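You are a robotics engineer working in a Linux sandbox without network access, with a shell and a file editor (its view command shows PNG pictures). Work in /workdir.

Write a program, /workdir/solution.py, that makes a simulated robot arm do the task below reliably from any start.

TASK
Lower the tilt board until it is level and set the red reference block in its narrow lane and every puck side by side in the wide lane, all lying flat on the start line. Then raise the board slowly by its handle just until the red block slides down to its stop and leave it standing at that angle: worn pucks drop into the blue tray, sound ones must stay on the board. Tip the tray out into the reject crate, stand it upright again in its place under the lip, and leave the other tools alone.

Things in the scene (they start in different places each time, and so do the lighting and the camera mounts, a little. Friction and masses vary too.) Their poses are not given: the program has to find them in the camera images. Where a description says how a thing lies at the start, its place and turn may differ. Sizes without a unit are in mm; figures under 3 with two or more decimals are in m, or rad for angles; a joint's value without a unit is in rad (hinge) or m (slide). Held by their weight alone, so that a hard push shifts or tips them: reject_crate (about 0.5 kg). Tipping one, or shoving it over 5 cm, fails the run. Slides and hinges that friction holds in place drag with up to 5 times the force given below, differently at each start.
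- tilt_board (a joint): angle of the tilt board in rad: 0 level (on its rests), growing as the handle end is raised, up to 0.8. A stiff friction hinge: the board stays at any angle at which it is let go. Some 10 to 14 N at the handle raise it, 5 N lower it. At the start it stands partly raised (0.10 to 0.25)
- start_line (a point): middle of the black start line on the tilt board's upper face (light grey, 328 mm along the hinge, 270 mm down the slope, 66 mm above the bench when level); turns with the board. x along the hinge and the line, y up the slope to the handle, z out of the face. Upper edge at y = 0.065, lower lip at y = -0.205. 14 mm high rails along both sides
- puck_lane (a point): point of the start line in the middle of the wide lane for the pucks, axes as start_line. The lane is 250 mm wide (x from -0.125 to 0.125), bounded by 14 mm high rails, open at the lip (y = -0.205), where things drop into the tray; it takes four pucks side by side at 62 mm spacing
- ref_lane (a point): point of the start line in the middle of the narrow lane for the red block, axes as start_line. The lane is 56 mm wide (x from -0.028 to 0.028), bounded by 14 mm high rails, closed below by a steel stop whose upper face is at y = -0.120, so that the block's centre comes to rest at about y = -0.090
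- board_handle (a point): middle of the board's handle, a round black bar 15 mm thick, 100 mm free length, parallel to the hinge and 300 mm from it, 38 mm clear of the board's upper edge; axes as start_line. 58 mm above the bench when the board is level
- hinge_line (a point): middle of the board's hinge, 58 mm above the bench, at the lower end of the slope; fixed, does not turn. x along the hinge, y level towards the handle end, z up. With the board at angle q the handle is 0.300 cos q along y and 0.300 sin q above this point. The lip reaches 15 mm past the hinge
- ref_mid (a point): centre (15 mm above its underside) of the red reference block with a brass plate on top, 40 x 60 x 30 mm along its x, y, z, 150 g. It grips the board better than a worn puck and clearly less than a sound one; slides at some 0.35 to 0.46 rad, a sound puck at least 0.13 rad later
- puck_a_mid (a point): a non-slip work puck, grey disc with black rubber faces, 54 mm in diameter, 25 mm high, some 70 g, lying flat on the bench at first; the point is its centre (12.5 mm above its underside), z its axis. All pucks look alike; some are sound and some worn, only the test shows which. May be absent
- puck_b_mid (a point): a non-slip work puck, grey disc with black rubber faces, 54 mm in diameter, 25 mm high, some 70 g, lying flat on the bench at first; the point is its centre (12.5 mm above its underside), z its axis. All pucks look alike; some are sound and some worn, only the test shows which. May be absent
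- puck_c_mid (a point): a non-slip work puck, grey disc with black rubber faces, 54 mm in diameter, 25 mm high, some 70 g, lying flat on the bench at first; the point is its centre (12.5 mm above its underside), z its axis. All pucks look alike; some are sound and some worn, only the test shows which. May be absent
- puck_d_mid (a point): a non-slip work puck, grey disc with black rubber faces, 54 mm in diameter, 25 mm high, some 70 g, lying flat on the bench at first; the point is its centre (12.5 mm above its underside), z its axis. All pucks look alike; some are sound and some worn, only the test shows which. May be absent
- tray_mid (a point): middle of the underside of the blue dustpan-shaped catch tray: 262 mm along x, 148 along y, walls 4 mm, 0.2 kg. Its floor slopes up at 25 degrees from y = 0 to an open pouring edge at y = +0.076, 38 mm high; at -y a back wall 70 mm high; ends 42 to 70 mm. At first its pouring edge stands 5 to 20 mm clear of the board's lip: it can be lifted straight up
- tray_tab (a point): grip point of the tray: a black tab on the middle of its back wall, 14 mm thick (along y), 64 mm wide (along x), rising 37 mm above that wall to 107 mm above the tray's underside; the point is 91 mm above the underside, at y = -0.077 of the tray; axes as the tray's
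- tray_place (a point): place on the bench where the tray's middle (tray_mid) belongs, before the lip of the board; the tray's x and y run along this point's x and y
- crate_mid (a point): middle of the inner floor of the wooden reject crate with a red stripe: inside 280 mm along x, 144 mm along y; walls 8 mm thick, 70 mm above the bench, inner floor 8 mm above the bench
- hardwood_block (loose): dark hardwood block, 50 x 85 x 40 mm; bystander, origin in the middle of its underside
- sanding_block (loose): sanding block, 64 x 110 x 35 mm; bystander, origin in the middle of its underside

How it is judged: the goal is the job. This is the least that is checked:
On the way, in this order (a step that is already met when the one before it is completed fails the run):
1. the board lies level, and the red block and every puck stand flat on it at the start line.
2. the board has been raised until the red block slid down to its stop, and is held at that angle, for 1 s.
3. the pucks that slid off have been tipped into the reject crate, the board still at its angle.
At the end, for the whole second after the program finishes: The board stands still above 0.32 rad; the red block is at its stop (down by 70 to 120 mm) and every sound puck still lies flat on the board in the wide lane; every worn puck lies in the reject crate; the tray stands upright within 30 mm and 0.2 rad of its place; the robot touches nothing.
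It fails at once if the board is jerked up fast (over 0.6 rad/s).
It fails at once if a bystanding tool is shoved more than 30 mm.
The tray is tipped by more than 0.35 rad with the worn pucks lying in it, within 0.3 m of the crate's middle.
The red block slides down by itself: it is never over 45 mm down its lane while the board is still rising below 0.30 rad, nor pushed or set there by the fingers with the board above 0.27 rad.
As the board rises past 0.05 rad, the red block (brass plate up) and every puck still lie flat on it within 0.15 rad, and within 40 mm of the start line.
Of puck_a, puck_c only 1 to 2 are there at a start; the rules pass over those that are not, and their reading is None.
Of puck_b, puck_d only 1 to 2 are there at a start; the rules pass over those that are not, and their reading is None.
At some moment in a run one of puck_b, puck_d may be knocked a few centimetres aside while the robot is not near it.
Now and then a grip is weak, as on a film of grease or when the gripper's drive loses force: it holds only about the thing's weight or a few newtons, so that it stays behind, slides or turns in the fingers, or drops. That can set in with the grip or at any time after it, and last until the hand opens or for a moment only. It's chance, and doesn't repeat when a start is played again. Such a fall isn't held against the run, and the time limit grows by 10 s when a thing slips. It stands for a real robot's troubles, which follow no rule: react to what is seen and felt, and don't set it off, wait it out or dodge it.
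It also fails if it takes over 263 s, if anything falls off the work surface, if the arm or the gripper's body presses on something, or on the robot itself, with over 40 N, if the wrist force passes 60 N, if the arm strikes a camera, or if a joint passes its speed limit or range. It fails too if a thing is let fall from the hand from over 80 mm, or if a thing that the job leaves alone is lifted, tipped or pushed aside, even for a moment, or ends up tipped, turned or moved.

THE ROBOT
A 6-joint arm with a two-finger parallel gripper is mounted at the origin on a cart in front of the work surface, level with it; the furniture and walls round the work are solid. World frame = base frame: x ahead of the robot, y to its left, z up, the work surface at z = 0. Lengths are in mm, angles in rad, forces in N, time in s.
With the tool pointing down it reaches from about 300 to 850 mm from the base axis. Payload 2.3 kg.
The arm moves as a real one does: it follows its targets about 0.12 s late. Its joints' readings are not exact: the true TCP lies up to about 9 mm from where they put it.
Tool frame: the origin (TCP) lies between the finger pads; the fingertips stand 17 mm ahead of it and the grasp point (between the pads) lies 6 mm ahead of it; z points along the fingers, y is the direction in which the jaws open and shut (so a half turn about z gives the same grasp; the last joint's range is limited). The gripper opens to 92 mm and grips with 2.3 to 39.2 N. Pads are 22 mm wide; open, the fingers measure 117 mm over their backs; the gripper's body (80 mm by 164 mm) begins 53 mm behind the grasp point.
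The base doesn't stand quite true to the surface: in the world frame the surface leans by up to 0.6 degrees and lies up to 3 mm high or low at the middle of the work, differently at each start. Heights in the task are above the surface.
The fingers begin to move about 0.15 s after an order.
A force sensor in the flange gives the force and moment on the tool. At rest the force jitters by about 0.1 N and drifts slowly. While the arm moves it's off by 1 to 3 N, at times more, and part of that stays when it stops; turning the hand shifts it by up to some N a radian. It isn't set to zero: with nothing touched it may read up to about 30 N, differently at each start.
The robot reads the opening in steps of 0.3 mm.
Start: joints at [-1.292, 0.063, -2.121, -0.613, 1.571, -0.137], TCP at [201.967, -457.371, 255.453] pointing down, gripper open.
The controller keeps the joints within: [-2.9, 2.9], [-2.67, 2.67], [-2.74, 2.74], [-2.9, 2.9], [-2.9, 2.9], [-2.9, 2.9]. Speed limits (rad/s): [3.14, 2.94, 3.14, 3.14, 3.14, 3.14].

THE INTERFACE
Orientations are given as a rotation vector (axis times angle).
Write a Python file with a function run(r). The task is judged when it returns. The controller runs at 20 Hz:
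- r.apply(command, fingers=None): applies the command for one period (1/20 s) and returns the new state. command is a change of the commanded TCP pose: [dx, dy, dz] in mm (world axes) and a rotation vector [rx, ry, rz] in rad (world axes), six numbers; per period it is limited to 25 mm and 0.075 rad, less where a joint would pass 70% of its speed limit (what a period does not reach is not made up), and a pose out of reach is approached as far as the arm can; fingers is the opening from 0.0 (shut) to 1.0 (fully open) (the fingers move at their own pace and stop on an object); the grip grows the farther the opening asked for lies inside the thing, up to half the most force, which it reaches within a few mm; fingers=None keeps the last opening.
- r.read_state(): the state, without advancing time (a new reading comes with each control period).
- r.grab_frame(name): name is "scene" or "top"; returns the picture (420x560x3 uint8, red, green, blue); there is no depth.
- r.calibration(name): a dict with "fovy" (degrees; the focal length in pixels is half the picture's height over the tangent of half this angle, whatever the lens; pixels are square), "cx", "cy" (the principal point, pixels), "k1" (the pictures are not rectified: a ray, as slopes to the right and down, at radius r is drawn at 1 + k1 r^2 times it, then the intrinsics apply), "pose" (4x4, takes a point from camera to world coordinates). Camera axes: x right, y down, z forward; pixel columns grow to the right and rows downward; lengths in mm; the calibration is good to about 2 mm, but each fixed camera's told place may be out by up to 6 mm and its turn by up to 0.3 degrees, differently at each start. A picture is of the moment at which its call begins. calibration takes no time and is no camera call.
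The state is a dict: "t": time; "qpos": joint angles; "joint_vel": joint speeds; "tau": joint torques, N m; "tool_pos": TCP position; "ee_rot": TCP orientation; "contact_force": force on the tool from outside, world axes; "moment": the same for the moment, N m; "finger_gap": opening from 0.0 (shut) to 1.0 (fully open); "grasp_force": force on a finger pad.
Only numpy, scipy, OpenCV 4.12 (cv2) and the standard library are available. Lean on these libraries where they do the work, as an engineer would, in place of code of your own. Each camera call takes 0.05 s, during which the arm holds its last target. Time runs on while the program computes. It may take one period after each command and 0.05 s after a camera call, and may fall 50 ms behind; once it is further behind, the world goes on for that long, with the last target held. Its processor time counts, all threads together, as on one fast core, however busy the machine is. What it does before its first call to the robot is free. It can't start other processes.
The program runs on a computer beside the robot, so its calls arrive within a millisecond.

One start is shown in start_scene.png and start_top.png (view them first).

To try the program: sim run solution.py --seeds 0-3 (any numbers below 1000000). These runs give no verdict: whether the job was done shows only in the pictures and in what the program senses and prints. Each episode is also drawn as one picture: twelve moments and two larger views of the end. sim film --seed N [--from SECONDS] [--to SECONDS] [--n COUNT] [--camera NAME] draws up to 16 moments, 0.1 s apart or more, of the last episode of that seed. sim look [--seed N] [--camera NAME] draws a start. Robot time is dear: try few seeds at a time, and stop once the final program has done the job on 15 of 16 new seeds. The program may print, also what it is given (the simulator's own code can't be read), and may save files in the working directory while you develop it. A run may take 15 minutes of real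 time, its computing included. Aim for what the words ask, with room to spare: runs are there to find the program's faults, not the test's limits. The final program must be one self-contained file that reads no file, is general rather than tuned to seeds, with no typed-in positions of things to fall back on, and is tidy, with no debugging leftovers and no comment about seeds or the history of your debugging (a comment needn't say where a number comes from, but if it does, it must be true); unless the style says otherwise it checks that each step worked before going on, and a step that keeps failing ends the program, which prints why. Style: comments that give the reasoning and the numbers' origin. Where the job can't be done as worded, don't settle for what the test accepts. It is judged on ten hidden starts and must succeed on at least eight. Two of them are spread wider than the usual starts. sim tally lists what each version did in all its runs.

View /workdir/start_scene.png

View /workdir/start_top.png

```bash
cd /workdir; ls -la; sim --help; nproc; python3 -c "import numpy,scipy,cv2;print(numpy.__version__,scipy.__version__,cv2.__version__)"; python3 -c "import matplotlib"
```

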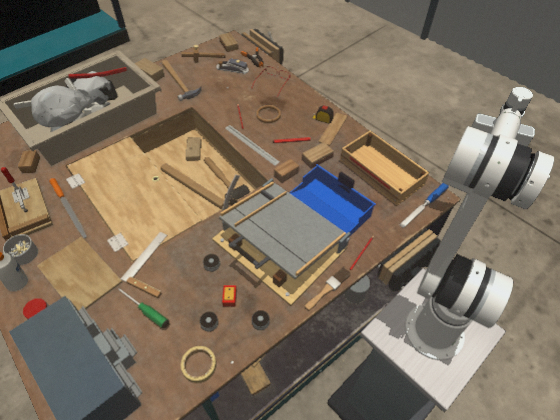

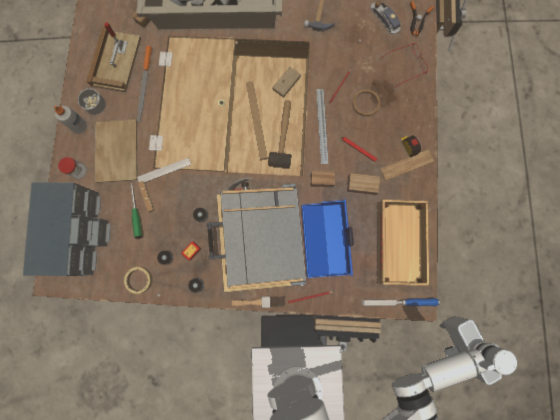

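```text
total 676
drwxr-xr-x  3 agent agent   4096 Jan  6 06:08 .
drwxr-xr-x 23 root  root    4096 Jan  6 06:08 ..
drwxr-xr-x  2 agent agent   4096 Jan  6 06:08 pics
-rw-r--r--  1 agent agent 400337 Jan  1  1970 start_scene.png
-rw-r--r--  1 agent agent 275049 Jan  1  1970 start_top.png
usage: sim [-h] {run,look,film,tally} ...

positional arguments:
  {run,look,film,tally}

options:
  -h, --help            show this help message and exit
4
2.3.5 1.16.1 4.12.0
Traceback (most recent call last):
  File "<string>", line 1, in <module>
    import matplotlib
ModuleNotFoundError: No module named 'matplotlib'
```

```bash
cd /workdir; sim run --help; sim look --help; sim film --help; sim tally; ls pics
python3 -c "
import cv2
a=cv2.imread('start_top.png');cv2.imwrite('/tmp/a.png',cv2.resize(a[150:330,130:450],None,fx=4,fy=4,interpolation=cv2.INTER_CUBIC))
a=cv2.imread('start_scene.png');cv2.imwrite('/tmp/b.png',cv2.resize(a[120:350,170:450],None,fx=4,fy=4,interpolation=cv2.INTER_CUBIC))"
```

View /tmp/a.png

View /tmp/b.png

```text
usage: sim run [-h] [--seeds SEEDS] [--film] program

positional arguments:
  program

options:
  -h, --help     show this help message and exit
  --seeds SEEDS
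  --film
usage: sim look [-h] [--seed SEED] [--camera CAMERA]

options:
  -h, --help       show this help message and exit
  --seed SEED
  --camera CAMERA
usage: sim film [-h] [--seed SEED] [--from START] [--to STOP] [--n N]
                [--camera CAMERA]

options:
  -h, --help       show this help message and exit
  --seed SEED
  --from START
  --to STOP
  --n N
  --camera CAMERA
no runs yet
```

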